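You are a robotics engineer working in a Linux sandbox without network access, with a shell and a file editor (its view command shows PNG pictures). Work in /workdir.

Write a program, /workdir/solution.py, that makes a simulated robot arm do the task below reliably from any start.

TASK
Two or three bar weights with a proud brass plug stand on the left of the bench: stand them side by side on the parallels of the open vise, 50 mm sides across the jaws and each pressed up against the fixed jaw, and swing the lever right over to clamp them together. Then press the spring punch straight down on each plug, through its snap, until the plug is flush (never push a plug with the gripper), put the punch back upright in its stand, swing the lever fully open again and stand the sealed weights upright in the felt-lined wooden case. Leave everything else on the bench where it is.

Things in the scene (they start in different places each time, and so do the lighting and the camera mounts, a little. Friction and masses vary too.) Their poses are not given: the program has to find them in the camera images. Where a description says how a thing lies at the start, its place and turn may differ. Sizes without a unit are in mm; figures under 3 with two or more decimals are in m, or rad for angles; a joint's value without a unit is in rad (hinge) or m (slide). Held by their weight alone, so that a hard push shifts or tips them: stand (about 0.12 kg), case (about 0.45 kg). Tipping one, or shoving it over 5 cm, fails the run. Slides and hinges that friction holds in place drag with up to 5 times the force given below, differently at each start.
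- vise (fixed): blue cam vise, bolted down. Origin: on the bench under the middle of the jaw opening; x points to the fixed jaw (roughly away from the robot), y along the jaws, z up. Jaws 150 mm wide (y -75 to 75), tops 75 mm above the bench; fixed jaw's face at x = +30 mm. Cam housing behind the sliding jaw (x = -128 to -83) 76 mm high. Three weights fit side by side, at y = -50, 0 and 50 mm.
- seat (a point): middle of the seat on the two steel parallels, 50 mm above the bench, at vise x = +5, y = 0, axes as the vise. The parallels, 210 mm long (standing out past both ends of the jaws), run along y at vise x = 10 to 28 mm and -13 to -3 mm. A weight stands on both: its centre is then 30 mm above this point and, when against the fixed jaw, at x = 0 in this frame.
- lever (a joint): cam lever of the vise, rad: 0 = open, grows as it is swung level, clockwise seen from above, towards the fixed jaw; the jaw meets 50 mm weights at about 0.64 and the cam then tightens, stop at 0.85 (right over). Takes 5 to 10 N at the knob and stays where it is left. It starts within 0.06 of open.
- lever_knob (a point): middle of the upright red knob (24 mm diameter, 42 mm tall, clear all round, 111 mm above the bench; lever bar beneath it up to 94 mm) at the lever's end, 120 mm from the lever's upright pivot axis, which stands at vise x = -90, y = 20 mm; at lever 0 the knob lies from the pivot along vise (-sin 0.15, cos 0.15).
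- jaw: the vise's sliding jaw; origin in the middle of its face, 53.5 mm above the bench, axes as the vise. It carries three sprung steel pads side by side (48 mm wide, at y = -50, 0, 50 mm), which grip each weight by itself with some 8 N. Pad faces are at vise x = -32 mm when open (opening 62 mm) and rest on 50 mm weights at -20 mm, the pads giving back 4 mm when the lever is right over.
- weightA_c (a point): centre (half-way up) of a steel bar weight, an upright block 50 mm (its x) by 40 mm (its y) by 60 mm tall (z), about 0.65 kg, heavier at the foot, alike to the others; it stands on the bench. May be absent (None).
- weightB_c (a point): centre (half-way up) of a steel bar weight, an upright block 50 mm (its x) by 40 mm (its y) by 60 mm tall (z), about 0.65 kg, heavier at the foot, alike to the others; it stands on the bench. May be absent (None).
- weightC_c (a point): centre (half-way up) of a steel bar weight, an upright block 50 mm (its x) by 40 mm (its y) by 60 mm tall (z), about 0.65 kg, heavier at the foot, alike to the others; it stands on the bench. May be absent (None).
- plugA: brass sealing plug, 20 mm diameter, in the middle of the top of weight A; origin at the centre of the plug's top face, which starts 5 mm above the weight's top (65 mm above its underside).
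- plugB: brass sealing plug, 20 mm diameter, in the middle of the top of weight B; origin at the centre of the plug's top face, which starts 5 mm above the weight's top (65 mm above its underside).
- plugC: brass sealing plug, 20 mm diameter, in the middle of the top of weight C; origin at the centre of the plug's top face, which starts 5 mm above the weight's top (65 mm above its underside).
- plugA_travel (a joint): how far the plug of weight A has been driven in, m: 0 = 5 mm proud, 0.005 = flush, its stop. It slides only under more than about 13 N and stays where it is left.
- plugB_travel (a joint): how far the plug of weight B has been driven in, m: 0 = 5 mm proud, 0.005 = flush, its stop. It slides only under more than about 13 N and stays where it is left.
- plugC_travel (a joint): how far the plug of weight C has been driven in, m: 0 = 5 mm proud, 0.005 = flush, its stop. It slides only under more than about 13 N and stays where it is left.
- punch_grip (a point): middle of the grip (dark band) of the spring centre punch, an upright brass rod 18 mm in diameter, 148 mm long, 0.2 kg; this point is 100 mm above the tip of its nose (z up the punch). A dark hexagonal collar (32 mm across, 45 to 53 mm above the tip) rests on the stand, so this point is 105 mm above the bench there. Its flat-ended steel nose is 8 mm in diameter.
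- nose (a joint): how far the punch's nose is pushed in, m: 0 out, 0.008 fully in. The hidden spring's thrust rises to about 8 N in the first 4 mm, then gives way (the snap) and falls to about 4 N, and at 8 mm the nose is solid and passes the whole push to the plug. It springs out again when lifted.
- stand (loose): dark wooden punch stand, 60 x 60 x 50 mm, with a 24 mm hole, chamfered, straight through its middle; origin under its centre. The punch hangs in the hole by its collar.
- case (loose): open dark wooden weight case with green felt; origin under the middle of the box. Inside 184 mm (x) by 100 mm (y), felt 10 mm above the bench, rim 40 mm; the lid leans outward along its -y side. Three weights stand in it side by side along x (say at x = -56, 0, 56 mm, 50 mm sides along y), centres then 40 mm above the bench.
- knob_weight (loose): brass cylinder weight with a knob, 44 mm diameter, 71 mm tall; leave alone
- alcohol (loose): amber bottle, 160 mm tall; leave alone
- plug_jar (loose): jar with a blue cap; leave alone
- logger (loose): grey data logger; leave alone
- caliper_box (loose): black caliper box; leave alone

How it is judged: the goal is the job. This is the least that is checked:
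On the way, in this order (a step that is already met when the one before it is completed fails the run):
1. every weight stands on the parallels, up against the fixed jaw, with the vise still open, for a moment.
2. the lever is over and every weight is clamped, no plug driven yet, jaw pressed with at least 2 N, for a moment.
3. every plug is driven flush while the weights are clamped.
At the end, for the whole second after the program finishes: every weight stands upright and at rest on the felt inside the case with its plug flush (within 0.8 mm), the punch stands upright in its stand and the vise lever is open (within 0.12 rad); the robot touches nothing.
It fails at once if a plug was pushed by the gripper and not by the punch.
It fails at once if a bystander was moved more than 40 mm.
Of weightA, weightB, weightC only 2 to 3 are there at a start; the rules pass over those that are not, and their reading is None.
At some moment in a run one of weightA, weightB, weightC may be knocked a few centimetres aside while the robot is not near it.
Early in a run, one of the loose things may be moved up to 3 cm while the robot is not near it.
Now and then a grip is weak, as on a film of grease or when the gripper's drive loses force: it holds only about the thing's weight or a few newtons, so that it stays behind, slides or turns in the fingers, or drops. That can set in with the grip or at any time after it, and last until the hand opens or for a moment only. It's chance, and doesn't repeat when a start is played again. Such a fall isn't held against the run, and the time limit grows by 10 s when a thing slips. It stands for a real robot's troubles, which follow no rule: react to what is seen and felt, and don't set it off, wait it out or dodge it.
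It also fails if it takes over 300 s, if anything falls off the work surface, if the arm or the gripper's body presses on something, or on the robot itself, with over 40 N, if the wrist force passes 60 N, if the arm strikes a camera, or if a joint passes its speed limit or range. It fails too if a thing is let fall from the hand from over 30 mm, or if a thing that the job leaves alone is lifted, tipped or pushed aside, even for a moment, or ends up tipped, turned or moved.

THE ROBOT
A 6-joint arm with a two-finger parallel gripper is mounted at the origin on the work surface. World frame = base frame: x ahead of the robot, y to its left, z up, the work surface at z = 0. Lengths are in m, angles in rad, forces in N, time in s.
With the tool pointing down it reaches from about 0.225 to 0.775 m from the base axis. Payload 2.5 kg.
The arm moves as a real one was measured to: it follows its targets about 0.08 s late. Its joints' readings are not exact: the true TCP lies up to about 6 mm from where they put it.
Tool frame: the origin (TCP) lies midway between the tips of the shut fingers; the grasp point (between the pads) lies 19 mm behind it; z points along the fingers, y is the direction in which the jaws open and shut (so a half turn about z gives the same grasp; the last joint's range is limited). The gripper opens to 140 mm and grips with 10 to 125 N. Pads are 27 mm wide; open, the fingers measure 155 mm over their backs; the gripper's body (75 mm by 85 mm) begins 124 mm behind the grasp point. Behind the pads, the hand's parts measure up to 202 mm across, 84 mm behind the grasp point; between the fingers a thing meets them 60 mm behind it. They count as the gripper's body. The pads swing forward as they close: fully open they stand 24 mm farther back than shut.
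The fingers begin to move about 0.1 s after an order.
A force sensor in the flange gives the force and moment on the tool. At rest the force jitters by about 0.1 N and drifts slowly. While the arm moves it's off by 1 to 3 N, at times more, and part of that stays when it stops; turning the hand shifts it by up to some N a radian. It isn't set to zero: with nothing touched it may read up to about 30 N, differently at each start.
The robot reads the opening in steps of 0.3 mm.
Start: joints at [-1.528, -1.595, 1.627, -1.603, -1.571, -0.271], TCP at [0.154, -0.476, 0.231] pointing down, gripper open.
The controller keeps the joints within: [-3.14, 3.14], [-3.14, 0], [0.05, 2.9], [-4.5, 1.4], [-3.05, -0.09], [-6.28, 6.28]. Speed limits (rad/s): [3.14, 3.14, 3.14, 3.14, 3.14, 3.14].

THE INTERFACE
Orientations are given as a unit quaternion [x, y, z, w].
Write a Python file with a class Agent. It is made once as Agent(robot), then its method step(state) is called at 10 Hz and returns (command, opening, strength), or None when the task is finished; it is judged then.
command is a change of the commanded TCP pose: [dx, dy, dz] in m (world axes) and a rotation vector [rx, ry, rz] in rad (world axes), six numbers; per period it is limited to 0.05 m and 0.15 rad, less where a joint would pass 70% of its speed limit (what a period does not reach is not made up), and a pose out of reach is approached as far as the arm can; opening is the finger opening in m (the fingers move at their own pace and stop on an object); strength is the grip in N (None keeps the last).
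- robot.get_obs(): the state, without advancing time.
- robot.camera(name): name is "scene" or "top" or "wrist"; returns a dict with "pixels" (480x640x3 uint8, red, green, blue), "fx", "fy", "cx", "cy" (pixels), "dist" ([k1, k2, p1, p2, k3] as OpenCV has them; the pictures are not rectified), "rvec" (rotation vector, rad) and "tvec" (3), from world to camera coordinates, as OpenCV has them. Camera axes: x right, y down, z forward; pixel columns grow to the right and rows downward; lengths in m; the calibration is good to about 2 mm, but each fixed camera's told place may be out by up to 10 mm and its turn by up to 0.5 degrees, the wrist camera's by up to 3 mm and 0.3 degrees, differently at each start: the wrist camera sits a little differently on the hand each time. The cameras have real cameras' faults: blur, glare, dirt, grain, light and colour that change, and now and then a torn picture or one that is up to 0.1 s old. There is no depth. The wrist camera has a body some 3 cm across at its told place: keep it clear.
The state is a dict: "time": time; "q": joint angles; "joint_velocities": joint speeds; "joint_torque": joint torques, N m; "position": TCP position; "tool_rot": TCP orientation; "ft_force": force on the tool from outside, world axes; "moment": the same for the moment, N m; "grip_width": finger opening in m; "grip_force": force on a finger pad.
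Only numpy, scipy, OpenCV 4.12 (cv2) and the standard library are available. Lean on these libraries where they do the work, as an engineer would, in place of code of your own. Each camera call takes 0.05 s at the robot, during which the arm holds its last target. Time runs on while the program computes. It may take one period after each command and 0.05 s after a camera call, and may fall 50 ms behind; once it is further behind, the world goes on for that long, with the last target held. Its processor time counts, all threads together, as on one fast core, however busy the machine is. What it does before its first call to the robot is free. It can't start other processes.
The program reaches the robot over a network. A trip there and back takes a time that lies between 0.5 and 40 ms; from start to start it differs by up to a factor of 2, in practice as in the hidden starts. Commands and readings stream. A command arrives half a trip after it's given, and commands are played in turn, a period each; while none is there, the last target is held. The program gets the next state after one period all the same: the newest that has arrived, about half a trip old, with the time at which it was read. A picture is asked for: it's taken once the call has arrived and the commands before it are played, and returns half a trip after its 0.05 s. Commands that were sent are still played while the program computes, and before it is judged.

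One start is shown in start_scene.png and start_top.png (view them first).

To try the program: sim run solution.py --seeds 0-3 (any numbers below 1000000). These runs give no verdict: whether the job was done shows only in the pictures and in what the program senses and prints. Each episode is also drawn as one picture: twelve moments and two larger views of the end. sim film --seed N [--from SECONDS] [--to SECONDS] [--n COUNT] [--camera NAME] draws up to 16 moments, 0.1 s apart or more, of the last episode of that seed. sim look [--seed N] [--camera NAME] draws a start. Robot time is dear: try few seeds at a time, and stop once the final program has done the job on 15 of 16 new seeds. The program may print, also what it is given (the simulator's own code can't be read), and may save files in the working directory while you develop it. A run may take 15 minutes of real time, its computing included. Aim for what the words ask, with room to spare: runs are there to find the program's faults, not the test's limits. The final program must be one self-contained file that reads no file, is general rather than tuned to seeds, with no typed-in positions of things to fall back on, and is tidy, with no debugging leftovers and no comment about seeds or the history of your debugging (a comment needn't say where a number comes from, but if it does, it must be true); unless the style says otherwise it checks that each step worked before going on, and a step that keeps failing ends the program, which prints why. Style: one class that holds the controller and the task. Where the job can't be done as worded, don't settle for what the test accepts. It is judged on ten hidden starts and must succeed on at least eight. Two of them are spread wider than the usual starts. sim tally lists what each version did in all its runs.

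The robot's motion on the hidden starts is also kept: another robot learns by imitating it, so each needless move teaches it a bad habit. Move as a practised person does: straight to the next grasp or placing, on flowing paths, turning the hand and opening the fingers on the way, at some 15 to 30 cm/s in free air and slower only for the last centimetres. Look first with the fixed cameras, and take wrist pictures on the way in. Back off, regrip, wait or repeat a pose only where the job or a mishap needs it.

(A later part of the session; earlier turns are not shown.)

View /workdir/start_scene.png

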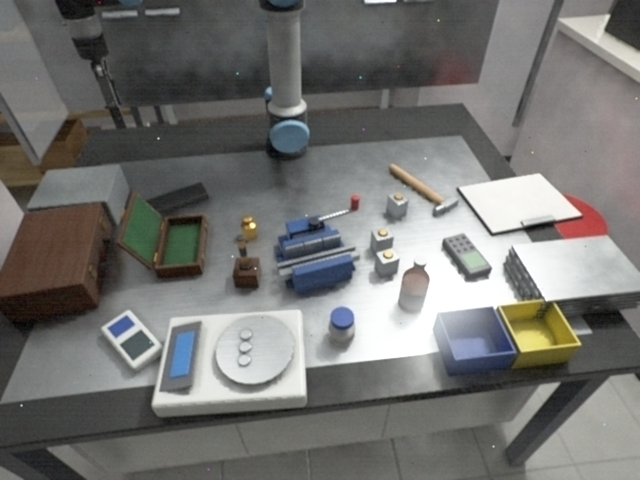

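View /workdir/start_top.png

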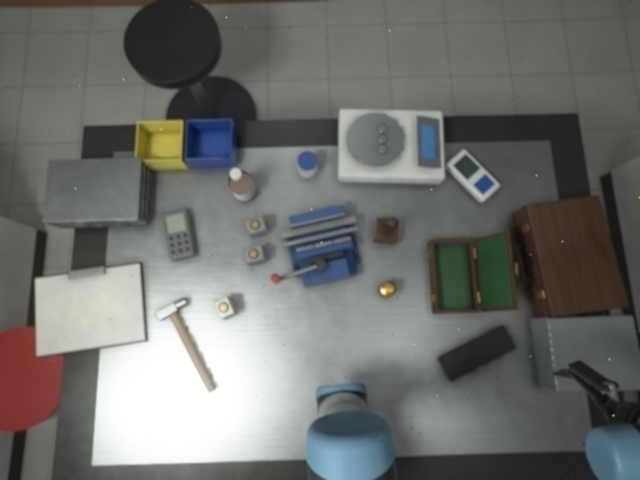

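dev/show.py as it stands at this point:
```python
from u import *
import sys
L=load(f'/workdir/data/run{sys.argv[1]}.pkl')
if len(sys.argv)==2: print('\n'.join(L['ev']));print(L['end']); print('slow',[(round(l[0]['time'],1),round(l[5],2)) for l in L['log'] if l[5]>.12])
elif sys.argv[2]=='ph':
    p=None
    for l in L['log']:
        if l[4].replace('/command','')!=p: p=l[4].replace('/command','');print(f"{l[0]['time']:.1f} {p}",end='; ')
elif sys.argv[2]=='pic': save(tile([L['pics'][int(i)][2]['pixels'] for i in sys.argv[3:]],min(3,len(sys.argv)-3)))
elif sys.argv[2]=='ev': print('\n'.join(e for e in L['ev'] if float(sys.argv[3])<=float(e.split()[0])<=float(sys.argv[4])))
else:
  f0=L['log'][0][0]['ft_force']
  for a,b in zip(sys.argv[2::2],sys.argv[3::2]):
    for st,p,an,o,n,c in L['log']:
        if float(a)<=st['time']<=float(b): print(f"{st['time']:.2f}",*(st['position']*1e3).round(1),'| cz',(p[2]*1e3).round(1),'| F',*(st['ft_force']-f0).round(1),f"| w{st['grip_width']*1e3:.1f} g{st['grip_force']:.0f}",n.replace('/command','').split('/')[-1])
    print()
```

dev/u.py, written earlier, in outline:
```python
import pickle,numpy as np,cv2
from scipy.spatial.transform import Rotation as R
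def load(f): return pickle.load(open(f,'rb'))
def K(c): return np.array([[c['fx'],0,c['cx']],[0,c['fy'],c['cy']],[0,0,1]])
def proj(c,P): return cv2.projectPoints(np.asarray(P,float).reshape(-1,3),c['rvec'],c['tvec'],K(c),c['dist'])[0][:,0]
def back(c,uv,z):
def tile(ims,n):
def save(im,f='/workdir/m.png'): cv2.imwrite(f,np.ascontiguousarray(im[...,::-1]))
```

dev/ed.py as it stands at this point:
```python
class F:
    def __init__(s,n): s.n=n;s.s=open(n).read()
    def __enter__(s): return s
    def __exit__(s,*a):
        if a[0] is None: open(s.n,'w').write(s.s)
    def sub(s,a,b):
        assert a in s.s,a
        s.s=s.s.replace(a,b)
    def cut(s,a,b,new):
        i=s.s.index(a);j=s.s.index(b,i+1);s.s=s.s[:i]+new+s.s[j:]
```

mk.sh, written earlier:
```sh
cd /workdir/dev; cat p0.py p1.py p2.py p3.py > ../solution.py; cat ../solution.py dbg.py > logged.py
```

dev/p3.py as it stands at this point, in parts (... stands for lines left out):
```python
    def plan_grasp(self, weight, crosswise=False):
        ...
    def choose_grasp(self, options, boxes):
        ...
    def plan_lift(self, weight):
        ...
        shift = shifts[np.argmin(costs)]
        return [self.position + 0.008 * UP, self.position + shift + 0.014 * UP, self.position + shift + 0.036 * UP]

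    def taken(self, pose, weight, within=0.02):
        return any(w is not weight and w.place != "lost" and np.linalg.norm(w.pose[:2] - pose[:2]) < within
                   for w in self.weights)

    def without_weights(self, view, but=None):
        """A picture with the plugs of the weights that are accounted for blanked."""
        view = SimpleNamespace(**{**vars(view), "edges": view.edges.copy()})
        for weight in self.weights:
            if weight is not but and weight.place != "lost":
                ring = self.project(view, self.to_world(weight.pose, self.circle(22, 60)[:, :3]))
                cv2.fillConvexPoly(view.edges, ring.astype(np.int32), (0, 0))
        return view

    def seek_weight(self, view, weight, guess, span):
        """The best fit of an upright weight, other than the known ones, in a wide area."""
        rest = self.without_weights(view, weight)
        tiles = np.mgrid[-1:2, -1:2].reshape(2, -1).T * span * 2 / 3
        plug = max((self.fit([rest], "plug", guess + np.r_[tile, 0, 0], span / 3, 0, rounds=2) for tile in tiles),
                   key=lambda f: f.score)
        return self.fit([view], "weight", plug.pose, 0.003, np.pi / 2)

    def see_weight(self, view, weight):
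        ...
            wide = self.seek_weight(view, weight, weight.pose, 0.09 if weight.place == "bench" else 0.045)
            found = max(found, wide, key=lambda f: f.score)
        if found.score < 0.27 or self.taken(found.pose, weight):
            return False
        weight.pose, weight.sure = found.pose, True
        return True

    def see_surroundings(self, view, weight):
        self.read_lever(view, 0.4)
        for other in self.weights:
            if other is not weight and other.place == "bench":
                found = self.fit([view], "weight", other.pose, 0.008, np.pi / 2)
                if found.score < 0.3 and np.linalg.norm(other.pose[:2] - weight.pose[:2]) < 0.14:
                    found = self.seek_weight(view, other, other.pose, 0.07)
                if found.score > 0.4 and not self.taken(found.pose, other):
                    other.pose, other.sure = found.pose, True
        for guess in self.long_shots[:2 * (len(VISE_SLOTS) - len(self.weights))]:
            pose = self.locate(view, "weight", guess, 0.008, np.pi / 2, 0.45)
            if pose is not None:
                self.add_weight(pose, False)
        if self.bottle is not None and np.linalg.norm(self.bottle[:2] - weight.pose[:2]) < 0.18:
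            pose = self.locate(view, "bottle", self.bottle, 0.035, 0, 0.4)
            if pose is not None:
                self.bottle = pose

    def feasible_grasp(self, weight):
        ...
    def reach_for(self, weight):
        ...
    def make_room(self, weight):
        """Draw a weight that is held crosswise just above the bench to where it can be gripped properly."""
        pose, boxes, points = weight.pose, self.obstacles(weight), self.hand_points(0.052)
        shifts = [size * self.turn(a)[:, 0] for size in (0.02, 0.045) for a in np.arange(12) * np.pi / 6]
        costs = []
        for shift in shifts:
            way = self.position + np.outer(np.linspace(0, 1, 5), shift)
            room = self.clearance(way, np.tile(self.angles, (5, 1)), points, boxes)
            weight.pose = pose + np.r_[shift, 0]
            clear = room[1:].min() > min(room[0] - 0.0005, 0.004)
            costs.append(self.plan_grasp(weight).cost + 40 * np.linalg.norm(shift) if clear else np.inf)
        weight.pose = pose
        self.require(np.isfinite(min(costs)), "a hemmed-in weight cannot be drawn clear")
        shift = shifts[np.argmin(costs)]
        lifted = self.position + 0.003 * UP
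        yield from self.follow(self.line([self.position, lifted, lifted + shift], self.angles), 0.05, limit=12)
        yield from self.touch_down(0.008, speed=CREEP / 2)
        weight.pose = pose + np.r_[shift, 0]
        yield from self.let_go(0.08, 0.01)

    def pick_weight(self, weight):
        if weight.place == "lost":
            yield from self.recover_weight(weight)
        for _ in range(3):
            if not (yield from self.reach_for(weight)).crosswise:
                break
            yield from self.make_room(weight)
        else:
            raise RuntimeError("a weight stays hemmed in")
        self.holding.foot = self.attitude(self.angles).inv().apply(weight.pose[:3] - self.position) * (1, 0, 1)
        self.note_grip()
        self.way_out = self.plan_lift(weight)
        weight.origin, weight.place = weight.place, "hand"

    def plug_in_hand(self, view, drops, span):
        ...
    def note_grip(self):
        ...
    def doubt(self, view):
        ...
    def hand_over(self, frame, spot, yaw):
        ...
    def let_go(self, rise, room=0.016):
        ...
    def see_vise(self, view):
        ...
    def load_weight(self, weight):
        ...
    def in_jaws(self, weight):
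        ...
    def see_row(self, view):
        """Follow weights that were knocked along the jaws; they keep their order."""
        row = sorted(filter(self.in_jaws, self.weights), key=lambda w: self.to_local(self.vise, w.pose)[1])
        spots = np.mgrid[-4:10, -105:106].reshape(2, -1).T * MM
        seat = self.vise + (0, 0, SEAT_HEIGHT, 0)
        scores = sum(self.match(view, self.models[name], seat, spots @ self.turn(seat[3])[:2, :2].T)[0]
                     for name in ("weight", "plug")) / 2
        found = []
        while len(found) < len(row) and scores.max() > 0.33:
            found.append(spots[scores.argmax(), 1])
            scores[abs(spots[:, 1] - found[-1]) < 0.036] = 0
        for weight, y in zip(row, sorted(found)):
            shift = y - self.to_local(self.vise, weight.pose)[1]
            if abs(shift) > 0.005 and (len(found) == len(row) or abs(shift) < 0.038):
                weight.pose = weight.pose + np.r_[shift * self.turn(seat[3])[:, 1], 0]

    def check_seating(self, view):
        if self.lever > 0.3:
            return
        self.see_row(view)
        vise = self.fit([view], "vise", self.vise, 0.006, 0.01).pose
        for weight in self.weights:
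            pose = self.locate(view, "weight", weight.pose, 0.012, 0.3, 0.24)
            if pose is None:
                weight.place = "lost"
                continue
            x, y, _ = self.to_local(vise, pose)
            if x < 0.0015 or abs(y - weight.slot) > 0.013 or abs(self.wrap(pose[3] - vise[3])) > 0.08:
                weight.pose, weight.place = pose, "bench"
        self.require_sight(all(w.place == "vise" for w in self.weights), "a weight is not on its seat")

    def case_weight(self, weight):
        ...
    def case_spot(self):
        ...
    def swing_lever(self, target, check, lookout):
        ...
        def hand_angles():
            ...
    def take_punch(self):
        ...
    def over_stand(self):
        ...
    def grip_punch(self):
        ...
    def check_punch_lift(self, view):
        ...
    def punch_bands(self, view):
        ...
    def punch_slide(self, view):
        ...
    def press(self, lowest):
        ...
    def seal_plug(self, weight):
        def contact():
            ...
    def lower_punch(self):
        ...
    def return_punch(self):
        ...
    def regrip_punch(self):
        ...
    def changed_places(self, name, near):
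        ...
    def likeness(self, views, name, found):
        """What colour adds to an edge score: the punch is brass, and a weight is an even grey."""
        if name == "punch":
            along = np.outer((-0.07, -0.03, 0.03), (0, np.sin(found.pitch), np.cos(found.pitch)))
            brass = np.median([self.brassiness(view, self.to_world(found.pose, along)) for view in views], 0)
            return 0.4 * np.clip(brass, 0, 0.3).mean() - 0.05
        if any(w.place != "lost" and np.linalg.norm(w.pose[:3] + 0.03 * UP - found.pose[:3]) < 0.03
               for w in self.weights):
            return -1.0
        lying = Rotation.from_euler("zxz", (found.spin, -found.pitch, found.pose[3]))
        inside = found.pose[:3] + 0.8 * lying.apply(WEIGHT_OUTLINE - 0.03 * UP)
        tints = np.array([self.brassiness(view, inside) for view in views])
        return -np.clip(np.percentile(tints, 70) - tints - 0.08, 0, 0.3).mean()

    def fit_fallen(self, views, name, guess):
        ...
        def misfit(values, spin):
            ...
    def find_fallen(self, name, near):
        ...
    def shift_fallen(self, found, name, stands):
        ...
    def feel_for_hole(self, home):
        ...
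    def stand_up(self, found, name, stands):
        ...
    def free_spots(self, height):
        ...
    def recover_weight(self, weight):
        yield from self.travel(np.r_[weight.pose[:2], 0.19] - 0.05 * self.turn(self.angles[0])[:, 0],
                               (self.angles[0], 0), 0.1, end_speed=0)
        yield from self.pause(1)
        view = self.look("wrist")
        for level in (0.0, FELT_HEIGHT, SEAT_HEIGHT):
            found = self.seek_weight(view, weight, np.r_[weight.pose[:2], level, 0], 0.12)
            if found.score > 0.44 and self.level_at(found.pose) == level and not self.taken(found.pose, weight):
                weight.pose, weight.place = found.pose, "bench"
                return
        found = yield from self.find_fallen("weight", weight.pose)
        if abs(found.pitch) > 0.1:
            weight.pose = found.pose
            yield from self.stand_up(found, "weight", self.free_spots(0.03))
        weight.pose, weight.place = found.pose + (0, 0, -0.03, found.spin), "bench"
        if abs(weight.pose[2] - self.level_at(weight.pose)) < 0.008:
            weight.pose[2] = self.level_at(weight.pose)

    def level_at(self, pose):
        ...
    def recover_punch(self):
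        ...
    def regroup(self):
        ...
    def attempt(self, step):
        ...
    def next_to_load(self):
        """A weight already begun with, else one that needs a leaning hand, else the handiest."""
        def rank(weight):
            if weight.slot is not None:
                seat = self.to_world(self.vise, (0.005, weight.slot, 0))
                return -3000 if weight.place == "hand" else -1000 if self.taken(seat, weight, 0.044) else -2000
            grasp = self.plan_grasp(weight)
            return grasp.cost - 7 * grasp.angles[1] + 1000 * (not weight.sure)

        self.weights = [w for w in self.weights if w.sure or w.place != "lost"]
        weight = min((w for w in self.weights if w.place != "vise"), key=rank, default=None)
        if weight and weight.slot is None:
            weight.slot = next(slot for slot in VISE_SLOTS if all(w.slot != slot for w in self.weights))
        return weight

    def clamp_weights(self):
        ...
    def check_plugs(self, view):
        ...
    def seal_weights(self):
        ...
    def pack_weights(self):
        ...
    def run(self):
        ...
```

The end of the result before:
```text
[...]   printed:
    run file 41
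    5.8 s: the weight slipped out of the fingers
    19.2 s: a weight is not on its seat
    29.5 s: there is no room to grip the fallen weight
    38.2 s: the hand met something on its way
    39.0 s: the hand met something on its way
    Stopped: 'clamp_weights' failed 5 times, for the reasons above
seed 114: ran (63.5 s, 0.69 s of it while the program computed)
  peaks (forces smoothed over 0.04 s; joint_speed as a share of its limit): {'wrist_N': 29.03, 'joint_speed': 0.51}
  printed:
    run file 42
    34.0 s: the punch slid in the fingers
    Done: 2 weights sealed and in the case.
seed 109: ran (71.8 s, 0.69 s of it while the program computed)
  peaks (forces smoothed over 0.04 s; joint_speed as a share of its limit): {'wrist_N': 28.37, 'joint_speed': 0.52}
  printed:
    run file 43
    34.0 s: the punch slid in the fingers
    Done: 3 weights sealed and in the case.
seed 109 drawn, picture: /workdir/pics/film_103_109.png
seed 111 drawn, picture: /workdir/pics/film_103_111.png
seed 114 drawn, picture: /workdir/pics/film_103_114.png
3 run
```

```bash
cd /workdir/dev; python3 show.py 41 ev 16 40 | sed 's/np.float..//g;s/array//g;s/namespace//;s/\(\.[0-9][0-9][0-9][0-9]\)[0-9]*/\1/g' | cut -c1-200; python3 show.py 41 | tail -2 | cut -c1-300; python3 show.py 41 37.5 38.4; python3 show.py 43 32.8 34; python3 -c "
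from u import *
L=load('../data/run41.pkl');save(tile([min((p for p in L['pics'] if p[1]=='wrist'),key=lambda p:abs(p[0]-t))[2]['pixels'] for t in (20.5,28,37.5)],3))"
```

View /workdir/m.png

```text
16.5 row 13 1 74:0.33 10:0.13 -101:0.07 -37:0.06 moved [0, 124]
16.9 fit 14 wrist vise 0.52 0.67 [0.5488 0.0636 0.     0.0825] [-1.3 -0.5  0.  25.5]
16.9 row 14 1 24:0.27 -28:0.18 -72:0.10 64:0.02 moved [0, 0]
16.9 doubt 3.0
19.2 row 15 2 1:0.73 -41:0.19 38:0.14 -102:0.05 moved [0, 0]
19.2 fit 15 wrist vise 0.60 0.73 [0.5487 0.0644 0.     0.0817] [-0.2  0.9  0.  24.7]
19.2 fit 15 wrist weight 0.68 0.95 [0.5518 0.0644 0.05   0.0617] [-0.5  0.6  0.   4.7]
20.6 fit 16 wrist weight 0.27 0.76 [0.5338 0.0192 0.     1.3231] [   1.8    0.6    0.  1323.1]
20.6 fit 16 wrist weight 0.27 0.73 [0.5354 0.0218 0.01   1.3334] [   1.9    1.2    0.  1333.4]
20.6 fit 16 wrist weight 0.36 0.70 [ 0.5679  0.0332  0.05   -1.2588] [   -1.4     0.7     0.  -1258.8]
29.5 fit 25 wrist weight 0.16 0.17 [0.55   0.062  0.05   0.0317] [ -2.2  -1.8   0.  -25.3]
29.5 fallen 25 [ 0.5925 -0.1775  0.      0.    ] (pose=([ 0.5807, -0.172 ,  0.0299, -1.5373]), score=(0.3626), share=(1.0), spin=0, pitch=(1.5558)) 1.1388
29.5 choice (position=([ 0.5807, -0.172 ,  0.0439]), angles=([-3.1081,  0.    ]), opening=0.062, side=1, upright=np.False_, cost=(32.7530), axis=([ 0., -0.,  1.]), room=(-0.0077))
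32.5 fit 26 wrist weight 0.51 1.00 [ 0.554  -0.0932  0.     -0.2796] [  -0.6   -1.2    0.  -279.6]
32.5 grasp [-1.8504  0.78  ] 0.074 room -0.0010 cost 10.8
32.5 grasp [-0.2796  0.78  ] 0.064 room -0.0021 cost 14.8
34.5 fit 27 wrist weight 0.58 1.00 [ 0.554  -0.0906  0.     -0.2904] [  0.    2.6   0.  -10.8]
34.5 grasp [-1.8612  0.78  ] 0.074 room -0.0008 cost 9.8
34.5 grasp [-0.2904  0.78  ] 0.064 room -0.0021 cost 14.3
35.9 fit 28 wrist plug 0.70 1.00 [ 0.554  -0.0913  0.0002  0.    ] [ 0.  -0.6  0.   0. ]
37.5 fit 29 wrist vise 0.24 0.43 [0.5459 0.0663 0.     0.0846] [-2.9  2.7  0.  27.7]
37.5 row 29 1 -23:0.30 -105:0.15 17:0.12 -65:0.10 moved [0, 0]
37.5 doubt 4.1
{'vise': array([0.5459, 0.0663, 0.    , 0.057 ]), 'case': array([ 0.4089, -0.2918,  0.    , -0.0824]), 'stand': array([ 0.5734, -0.1254,  0.    , -0.3987]), 'bottle': array([0.7053, 0.149 , 0.    , 0.    ]), 'w': [{'pose': array([ 0.554 , -0.0906,  0.    , -0.2904]), 'start': array([0.3653, 0.3081, 
slow [(0.0, 0.37), (29.5, 1.8), (34.5, 0.13)]
37.52 549.3 96.9 184.8 | cz 172.4 | F -0.7 0.6 -4.9 | w48.4 g34 follow
37.69 548.7 92.7 178.7 | cz 164.3 | F 0.5 -0.5 -4.3 | w48.4 g34 follow
37.79 548.6 87.3 170.5 | cz 157.6 | F -0.3 0.2 -5.1 | w48.4 g34 follow
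37.89 548.4 77.5 162.5 | cz 151.2 | F -0.3 -0.8 -5.5 | w48.4 g34 follow
37.99 548.4 66.6 155.7 | cz 144.8 | F -2.5 2.8 5.4 | w48.4 g35 follow
38.09 549.2 55.2 151.0 | cz 164.3 | F -0.4 1.6 10.5 | w48.4 g35 follow
38.19 548.7 54.7 151.2 | cz 164.3 | F 0.0 -6.8 -12.6 | w48.4 g34 pause
38.29 549.0 76.4 162.2 | cz 164.3 | F 1.7 3.3 -2.4 | w48.4 g34 pause
38.39 548.6 79.5 163.7 | cz 164.3 | F -0.4 -1.4 -6.7 | w48.4 g34 pause

32.82 574.0 -53.4 192.4 | cz 190.0 | F -1.8 0.0 8.3 | w16.1 g78 press
32.92 574.1 -53.4 191.3 | cz 189.0 | F -1.3 0.9 7.4 | w16.1 g78 press
33.02 574.1 -53.4 190.3 | cz 192.0 | F -2.1 1.0 6.1 | w16.1 g78 follow
33.12 574.0 -53.3 190.1 | cz 195.0 | F -1.3 0.9 3.4 | w16.1 g78 follow
33.22 574.0 -53.4 192.8 | cz 195.0 | F -1.5 0.3 4.9 | w16.1 g78 pause
33.38 574.1 -53.3 195.1 | cz 195.0 | F -0.4 -0.5 0.6 | w16.1 g78 pause
33.48 574.1 -53.4 195.1 | cz 195.0 | F -0.1 -0.6 0.8 | w16.1 g78 pause
33.58 574.0 -53.4 195.0 | cz 195.0 | F 0.1 -0.6 0.0 | w24.2 g0 pause
33.67 574.0 -53.3 195.0 | cz 195.0 | F 0.1 -0.6 -0.0 | w16.4 g78 pause
33.77 574.0 -53.3 195.0 | cz 196.3 | F 0.2 -0.7 -0.0 | w16.4 g78 follow
33.88 574.0 -53.4 195.3 | cz 200.0 | F 0.4 -1.1 0.0 | w16.4 g78 follow
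33.98 573.8 -53.3 196.8 | cz 200.0 | F -0.2 0.8 -2.9 | w16.4 g78 pause
```

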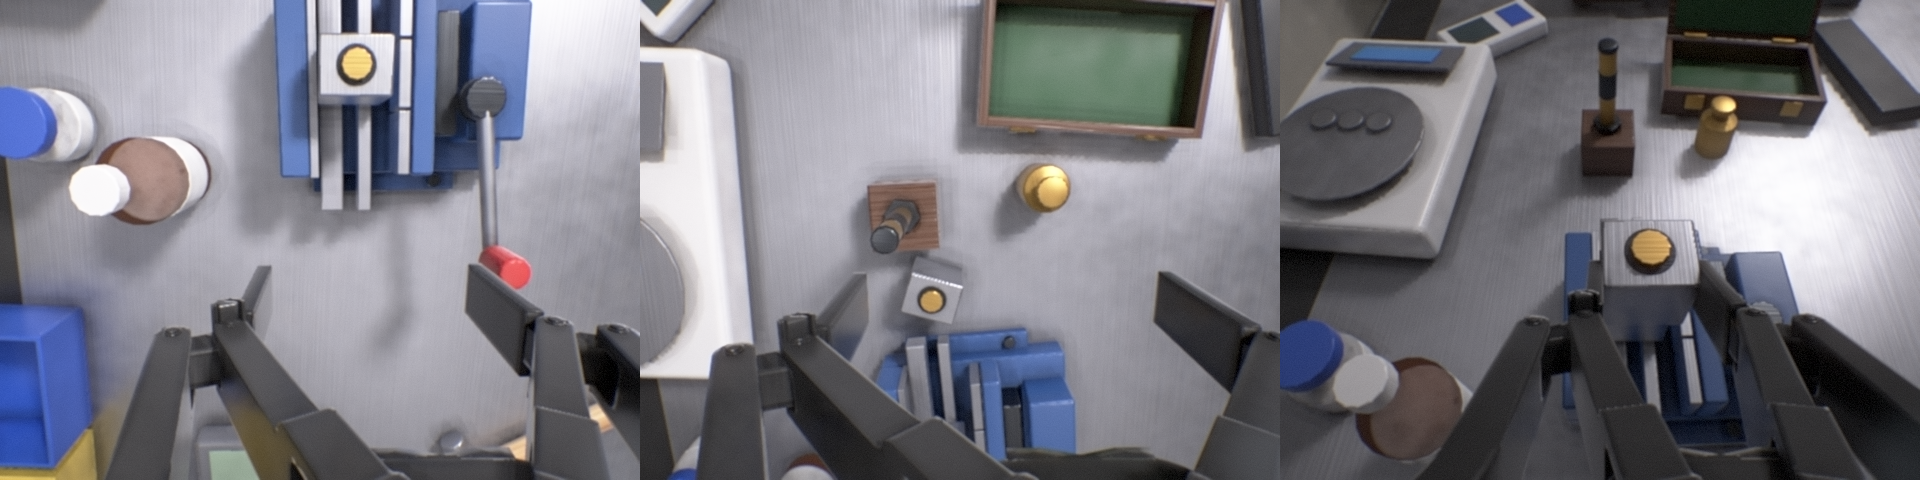

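```bash
cd /workdir/dev; python3 - <<'E'
from ed import F
with F('p3.py') as f:
    f.sub('''        self.read_lever(view, 0.4)
''','''        self.read_lever(view, 0.4)
        if np.linalg.norm(self.stand[:2] - weight.pose[:2]) < 0.15 and weight.pose[2] == 0:
            self.see_stand([view])
''')
    f.sub("    def see_surroundings",'''    def see_stand(self, views):
        """Follow a stand that a falling thing may have shifted."""
        found = self.fit(views, "empty stand", self.stand, 0.055, np.pi / 4)
        if found.score > 0.38:
            self.stand = found.pose

    def see_surroundings''')
    f.sub('''            for weight in self.weights:
                if weight.place != "lost":
                    other =''','''            self.see_stand(views)
            for weight in self.weights:
                if weight.place != "lost":
                    other =''')
    f.sub('''        if any(w.place != "lost" and np.linalg.norm(w.pose[:3] + 0.03 * UP - found.pose[:3]) < 0.03
               for w in self.weights):''','''        known = [self.stand] + [w.pose for w in self.weights if w.place != "lost"]
        if any(np.linalg.norm(pose[:3] + 0.03 * UP - found.pose[:3]) < 0.03 for pose in known):''')
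    f.sub("Draw a weight that is held crosswise just above the bench to where it can be gripped properly.","Draw the held weight just above the bench to where it can be gripped better, and let go.")
    f.sub("self.hand_points(0.052)","self.hand_points(self.holding.width + 0.012)")
    f.sub('''            costs.append(self.plan_grasp(weight).cost + 40 * np.linalg.norm(shift) if clear else np.inf)''','''            grasp = clear and self.plan_grasp(weight)
            costs.append(grasp.cost + 6 * grasp.angles[1] + 40 * np.linalg.norm(shift) if clear else np.inf)''')
    f.sub('''        pose, boxes, points = weight.pose, self.obstacles(weight),''','''        self.holding.makeshift = True
        pose, boxes, points = weight.pose, self.obstacles(weight),''')
    f.sub('''            if not (yield from self.reach_for(weight)).crosswise:
''','''            grasp = yield from self.reach_for(weight)
            if not grasp.crosswise and (weight.sealed or self.fits_vise(weight, grasp)):
''')
    f.sub("    def pick_weight",'''    def fits_vise(self, weight, grasp):
        """Whether the hand, if it leans, has room to do so over the weight's slot as well."""
        if grasp.angles[1] == 0:
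            return True
        offset = self.to_local(np.r_[weight.pose[:3], grasp.angles[0] - HAND_YAW], grasp.position)
        position = self.to_world(self.vise, offset + (0, weight.slot, SEAT_HEIGHT))
        angles = np.array([[self.vise[3] + HAND_YAW, grasp.angles[1]]])
        points = self.hand_points(0.05)[:-len(WEIGHT_OUTLINE)]
        return self.clearance(position[None], angles, points, self.obstacles(weight))[0] > 0.002

    def pick_weight''')
    f.sub('''        row = sorted(filter(self.in_jaws''','''        if self.holding and self.holding.name == "weight":
            view = self.blanked(view, [view.tcp + self.holding.points @ view.tool.T * 1.1])
        row = sorted(filter(self.in_jaws''')
    f.cut("    def without_weights","    def seek_weight",'''    def blanked(self, view, shapes):
        """A picture without the edges that lie within some convex shapes."""
        view = SimpleNamespace(**{**vars(view), "edges": view.edges.copy()})
        for points in shapes:
            cv2.fillConvexPoly(view.edges, cv2.convexHull(self.project(view, points).astype(np.int32)), (0, 0))
        return view

    def without_weights(self, view, but=None):
        """A picture with the plugs of the weights that are accounted for blanked."""
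        return self.blanked(view, [self.to_world(w.pose, self.circle(22, 60)[:, :3]) for w in self.weights
                                   if w is not but and w.place != "lost"])

''')
    f.sub('''            weight.slot = next(slot for slot in VISE_SLOTS if''','''            slots = np.roll(VISE_SLOTS, len(self.weights) - len(VISE_SLOTS))      # a pair starts in the middle
            weight.slot = next(slot for slot in slots if''')
    f.sub("np.r_[weight.pose[:2], 0.19] - 0.05 * self.turn(self.angles[0])[:, 0],\n                               (self.angles[0], 0), 0.1, end_speed=0)","np.r_[weight.pose[:2], 0.2] - 0.05 * self.turn(self.angles[0])[:, 0],\n                               (self.angles[0], 0), 0.1, end_speed=0)")
with F('p0.py') as f: f.sub("TRIES = 5","TRIES = 6")
E
sh mk.sh; sed 's/slots = np.roll.*/slots = VISE_SLOTS/' logged.py > force.py; cd ..; sim run dev/force.py --seeds 111; sim run dev/logged.py --seeds 34-37
```

```text
seed 111: stopped at 247.61 s: the program stopped with an error, or used up its computing time (247.61 s, 53.76 s of it while the program computed)
  peaks (forces smoothed over 0.04 s; joint_speed as a share of its limit): {'wrist_N': 18.15, 'joint_speed': 0.47}
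  printed:
    Traceback (most recent call last):
      File "/workdir/dev/force.py", line 1524, in step
        pickle.dump(s.L, f); f.close()
        ~~~~~~~~~~~^^^^^^^^
    OSError: [Errno 27] File too large
    run file 44
    28.5 s: the punch slipped out of the fingers
    78.3 s: the punch slipped out of the fingers
    134.9 s: the punch slipped out of the fingers
    188.7 s: the punch slipped out of the fingers
    205.6 s: there is no room to grip the fallen punch
    236.1 s: there is no room to grip the fallen punch
    Stopped: 'seal_weights' failed 6 times, for the reasons above
seed 111 drawn, picture: /workdir/pics/film_104_111.png
1 run
seed 34: ran (72.64 s, 0.78 s of it while the program computed)
  peaks (forces smoothed over 0.04 s; joint_speed as a share of its limit): {'wrist_N': 25.46, 'joint_speed': 0.34}
  printed:
    run file 46
    18.6 s: the weight slipped out of the fingers
    58.1 s: the weight slipped out of the fingers
    Done: 3 weights sealed and in the case.
seed 35: ran (91.36 s, 0.75 s of it while the program computed)
  peaks (forces smoothed over 0.04 s; joint_speed as a share of its limit): {'wrist_N': 28.87, 'joint_speed': 0.52}
  printed:
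    run file 47
    27.4 s: a weight is not on its seat
    66.7 s: the weight slipped out of the fingers
    Done: 3 weights sealed and in the case.
seed 36: ran (13.27 s, 0.28 s of it while the program computed)
  peaks (forces smoothed over 0.04 s; joint_speed as a share of its limit): {'wrist_N': 8.05, 'joint_speed': 0.48}
  printed:
    run file 45
    7.4 s: the vise is not in the wrist picture
    8.2 s: the vise is not in the wrist picture
    9.0 s: the vise is not in the wrist picture
    9.9 s: the vise is not in the wrist picture
    10.8 s: the vise is not in the wrist picture
    11.7 s: the vise is not in the wrist picture
    Stopped: 'clamp_weights' failed 6 times, for the reasons above
seed 37: ran (70.88 s, 0.67 s of it while the program computed)
  peaks (forces smoothed over 0.04 s; joint_speed as a share of its limit): {'wrist_N': 25.37, 'joint_speed': 0.4}
  printed:
    run file 48
    Done: 3 weights sealed and in the case.
seed 34 drawn, picture: /workdir/pics/film_108_34.png
seed 35 drawn, picture: /workdir/pics/film_108_35.png
seed 36 drawn, picture: /workdir/pics/film_108_36.png
seed 37 drawn, picture: /workdir/pics/film_108_37.png
4 run
```

```bash
cd /workdir/dev; wc -l ../solution.py; awk '$1>12' ../data/run44.txt | sed 's/np.float..//g;s/array//g;s/namespace//;s/\(\.[0-9][0-9][0-9][0-9]\)[0-9]*/\1/g' | grep -e stand -e pslide -e fallen -e choice -e row| cut -c1-190 | head -34; python3 show.py 45 ev 4 10 | grep -e vise -e grasp;  python3 show.py 47 ev 8 27.5 | grep -e row -e ' 0.05 '; cd ..; sim film --seed 111 --from 25 --to 29.5 --n 8 --camera wrist;  sim film --seed 111 --from 70 --to 79 --n 8 --camera wrist; cd dev; python3 -c "
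from u import *
L=load('../data/run45.pkl');a=np.hstack([cv2.resize(L['pics'][i][2]['pixels'],(600,450)) for i in (8,9)]);save(np.vstack([a]+[cv2.imread(f'../pics/part_{i}_111.png')[...,::-1] for i in (5,6)]))"
```

View /workdir/m.png

```text
1468 ../solution.py
13.7 row 11 1 -53:0.69 74:0.32 -11:0.16 -89:0.09 moved [0, 0]
14.1 row 12 1 -51:0.76 25:0.27 -87:0.15 -11:0.12 moved [0, 0]
16.4 row 13 2 6:0.75 -46:0.74 44:0.15 -82:0.12 moved [0, 6]
21.9 fit 15 wrist stand 0.44 1.00 [ 0.5796 -0.1688  0.      0.0709] [  6.4 -43.9   0.  469.7]
23.9 pslide 17 0.0 0.9944 0.9944 0
25.1 pslide 18 0.0 0.9941 0.9941 0
25.1 row 18 2 -61:0.26 -102:0.09 -25:0.08 11:0.04 moved [0, 0]
28.1 pslide 19 0.0 0.9873 0.9873 0
37.2 fit 28 wrist empty stand 0.43 1.00 [ 0.58   -0.1698  0.      0.0852] [ 0.4 -1.   0.  14.2]
37.2 fallen 28 [ 0.5675 -0.175   0.      0.    ] (pose=([ 0.5084, -0.2351,  0.0676, -1.6122]), score=(0.1274), share=(0.9659), spin=0, pitch=(0.8966)) 1.6036
44.7 fit 31 wrist empty stand 0.16 0.21 [ 0.5833 -0.1735  0.      0.075 ] [  3.2  -3.7   0.  -10.2]
44.7 fallen 31 [0.7375 0.0275 0.     0.    ] (pose=([0.727 , 0.0745, 0.0085, 0.2128]), score=(0.4180), share=(1.0), spin=0, pitch=(1.7066)) 1.5638
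44.7 choice (position=([0.727 , 0.0745, 0.0085]), angles=([-1.358,  0.2  ]), opening=0.0419, side=1, upright=np.False_, cost=(6.2406), axis=([-0.042 ,  0.1942,  0.9801]), room=(0.0091))
52.5 choice (position=([0.3652, 0.3083, 0.0093]), angles=([-1.0472,  0.1334]), opening=0.034, place=([0.3653, 0.3081, 0.013 ]), cost=(1.1959), axis=([-0.0665,  0.1152,  0.9911]), room=(0.078
57.7 choice (position=([0.3653, 0.3081, 0.013 ]), angles=([-1.0472,  0.8   ]), opening=0.0419, side=1, upright=np.True_, cost=(-0.0964), axis=([-0.3587,  0.6212,  0.6967]), room=(0.1696))
63.3 choice (position=([ 0.58  , -0.1667,  0.1052]), angles=([-1.5708, -0.84  ]), opening=0.034, place=([ 0.58  , -0.1698,  0.105 ]), cost=(0.5235), axis=([ 0.    , -0.7446,  0.6675]), room=
71.9 fit 32 wrist stand 0.44 0.97 [ 0.5785 -0.1712  0.      0.0909] [-1.6 -1.4  0.   5.7]
73.7 pslide 34 0.0 0.9964 0.9968 1
74.9 pslide 35 0.0 0.9931 0.9969 1
74.9 row 35 2 -58:0.26 -94:0.09 -17:0.08 19:0.02 moved [0, 0]
77.8 pslide 36 0.0 0.9912 0.9948 1
87.0 fit 45 wrist empty stand 0.44 1.00 [ 0.5801 -0.1706  0.      0.0862] [ 1.6  0.6  0.  -4.7]
87.0 fallen 45 [ 0.57  -0.175  0.     0.   ] (pose=([ 0.5473, -0.197 ,  0.0481, -1.3652]), score=(0.1161), share=(1.0), spin=0, pitch=(1.1103)) 1.6794
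94.2 fallen 48 [0.7075 0.105  0.     0.    ] (pose=([ 0.7465,  0.0763,  0.013 , -2.1792]), score=(0.4366), share=(1.0), spin=0, pitch=(1.6436)) 2.0797
94.2 choice (position=([0.7465, 0.0763, 0.013 ]), angles=([-0.6084, -0.    ]), opening=0.0419, side=-1, upright=np.False_, cost=(7.3516), axis=([0., 0., 1.]), room=(0.0174))
104.5 choice (position=([0.3653, 0.3081, 0.0053]), angles=([-4.1888,  0.0037]), opening=0.034, place=([0.3653, 0.3081, 0.013 ]), cost=(4.4655), axis=([ 0.0018, -0.0032,  1.    ]), room=(0.07
109.6 choice (position=([0.3653, 0.3081, 0.013 ]), angles=([-1.0472,  0.8   ]), opening=0.0419, side=1, upright=np.True_, cost=(-0.0964), axis=([-0.3587,  0.6212,  0.6967]), room=(0.1696))
116.8 choice (position=([ 0.5801, -0.1674,  0.1052]), angles=([-1.5708, -0.84  ]), opening=0.034, place=([ 0.5801, -0.1706,  0.105 ]), cost=(0.5235), axis=([ 0.    , -0.7446,  0.6675]), room
128.5 fit 49 wrist stand 0.43 0.97 [ 0.5791 -0.1714  0.      0.069 ] [ -1.   -0.8   0.  -17.2]
130.3 pslide 51 0.0 0.9975 0.9975 0
131.5 pslide 52 0.0 0.9978 0.9978 0
131.5 row 52 2 -59:0.25 -102:0.10 -17:0.07 19:0.02 moved [0, 0]
134.4 pslide 53 0.0 0.9940 0.9966 1
143.6 fit 62 wrist empty stand 0.44 1.00 [ 0.5799 -0.1706  0.      0.088 ] [ 0.8  0.8  0.  19. ]
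4.2 grasp [-0.9079  0.78  ] 0.074 room 0.0109 cost 0.5
7.8 grasp [-0.2894  0.    ] 0.074 room 0.0438 cost 1.2
7.8 grasp [-0.0727  0.    ] 0.074 room 0.0323 cost 1.6
8.2 fit 9 wrist vise 0.19 0.43 [ 0.6033  0.1146  0.     -0.0106] [-1.  -0.4  0.  27.4]
8.5 grasp [-0.2894  0.    ] 0.074 room 0.0438 cost 1.2
8.5 grasp [-0.0727  0.    ] 0.074 room 0.0323 cost 1.6
9.4 grasp [-0.2894  0.    ] 0.074 room 0.0438 cost 1.2
9.4 grasp [-0.0727  0.    ] 0.074 room 0.0323 cost 1.6
15.4 row 12 1 -46:0.51 3:0.23 46:0.10 97:0.06 moved [0, 0, 0]
24.2 row 16 2 0:0.64 -52:0.62 72:0.19 -89:0.05 moved [0, 0, 0]
27.4 row 17 3 51:0.62 -51:0.61 1:0.61 -89:0.05 moved [0, 0, 0]
27.4 fit 17 wrist weight 0.46 1.00 [ 0.493   0.11    0.05   -0.2075] [  1.1   0.    0.  -78.8]
27.4 fit 17 wrist weight 0.50 1.00 [ 0.4998  0.1612  0.05   -0.1907] [  2.4   1.5   0.  -62. ]
27.4 fit 17 wrist weight 0.68 0.96 [ 0.5039  0.2114  0.05   -0.1995] [ -0.5   0.5   0.  -70.7]
picture: /workdir/pics/part_5_111.png
picture: /workdir/pics/part_6_111.png
```

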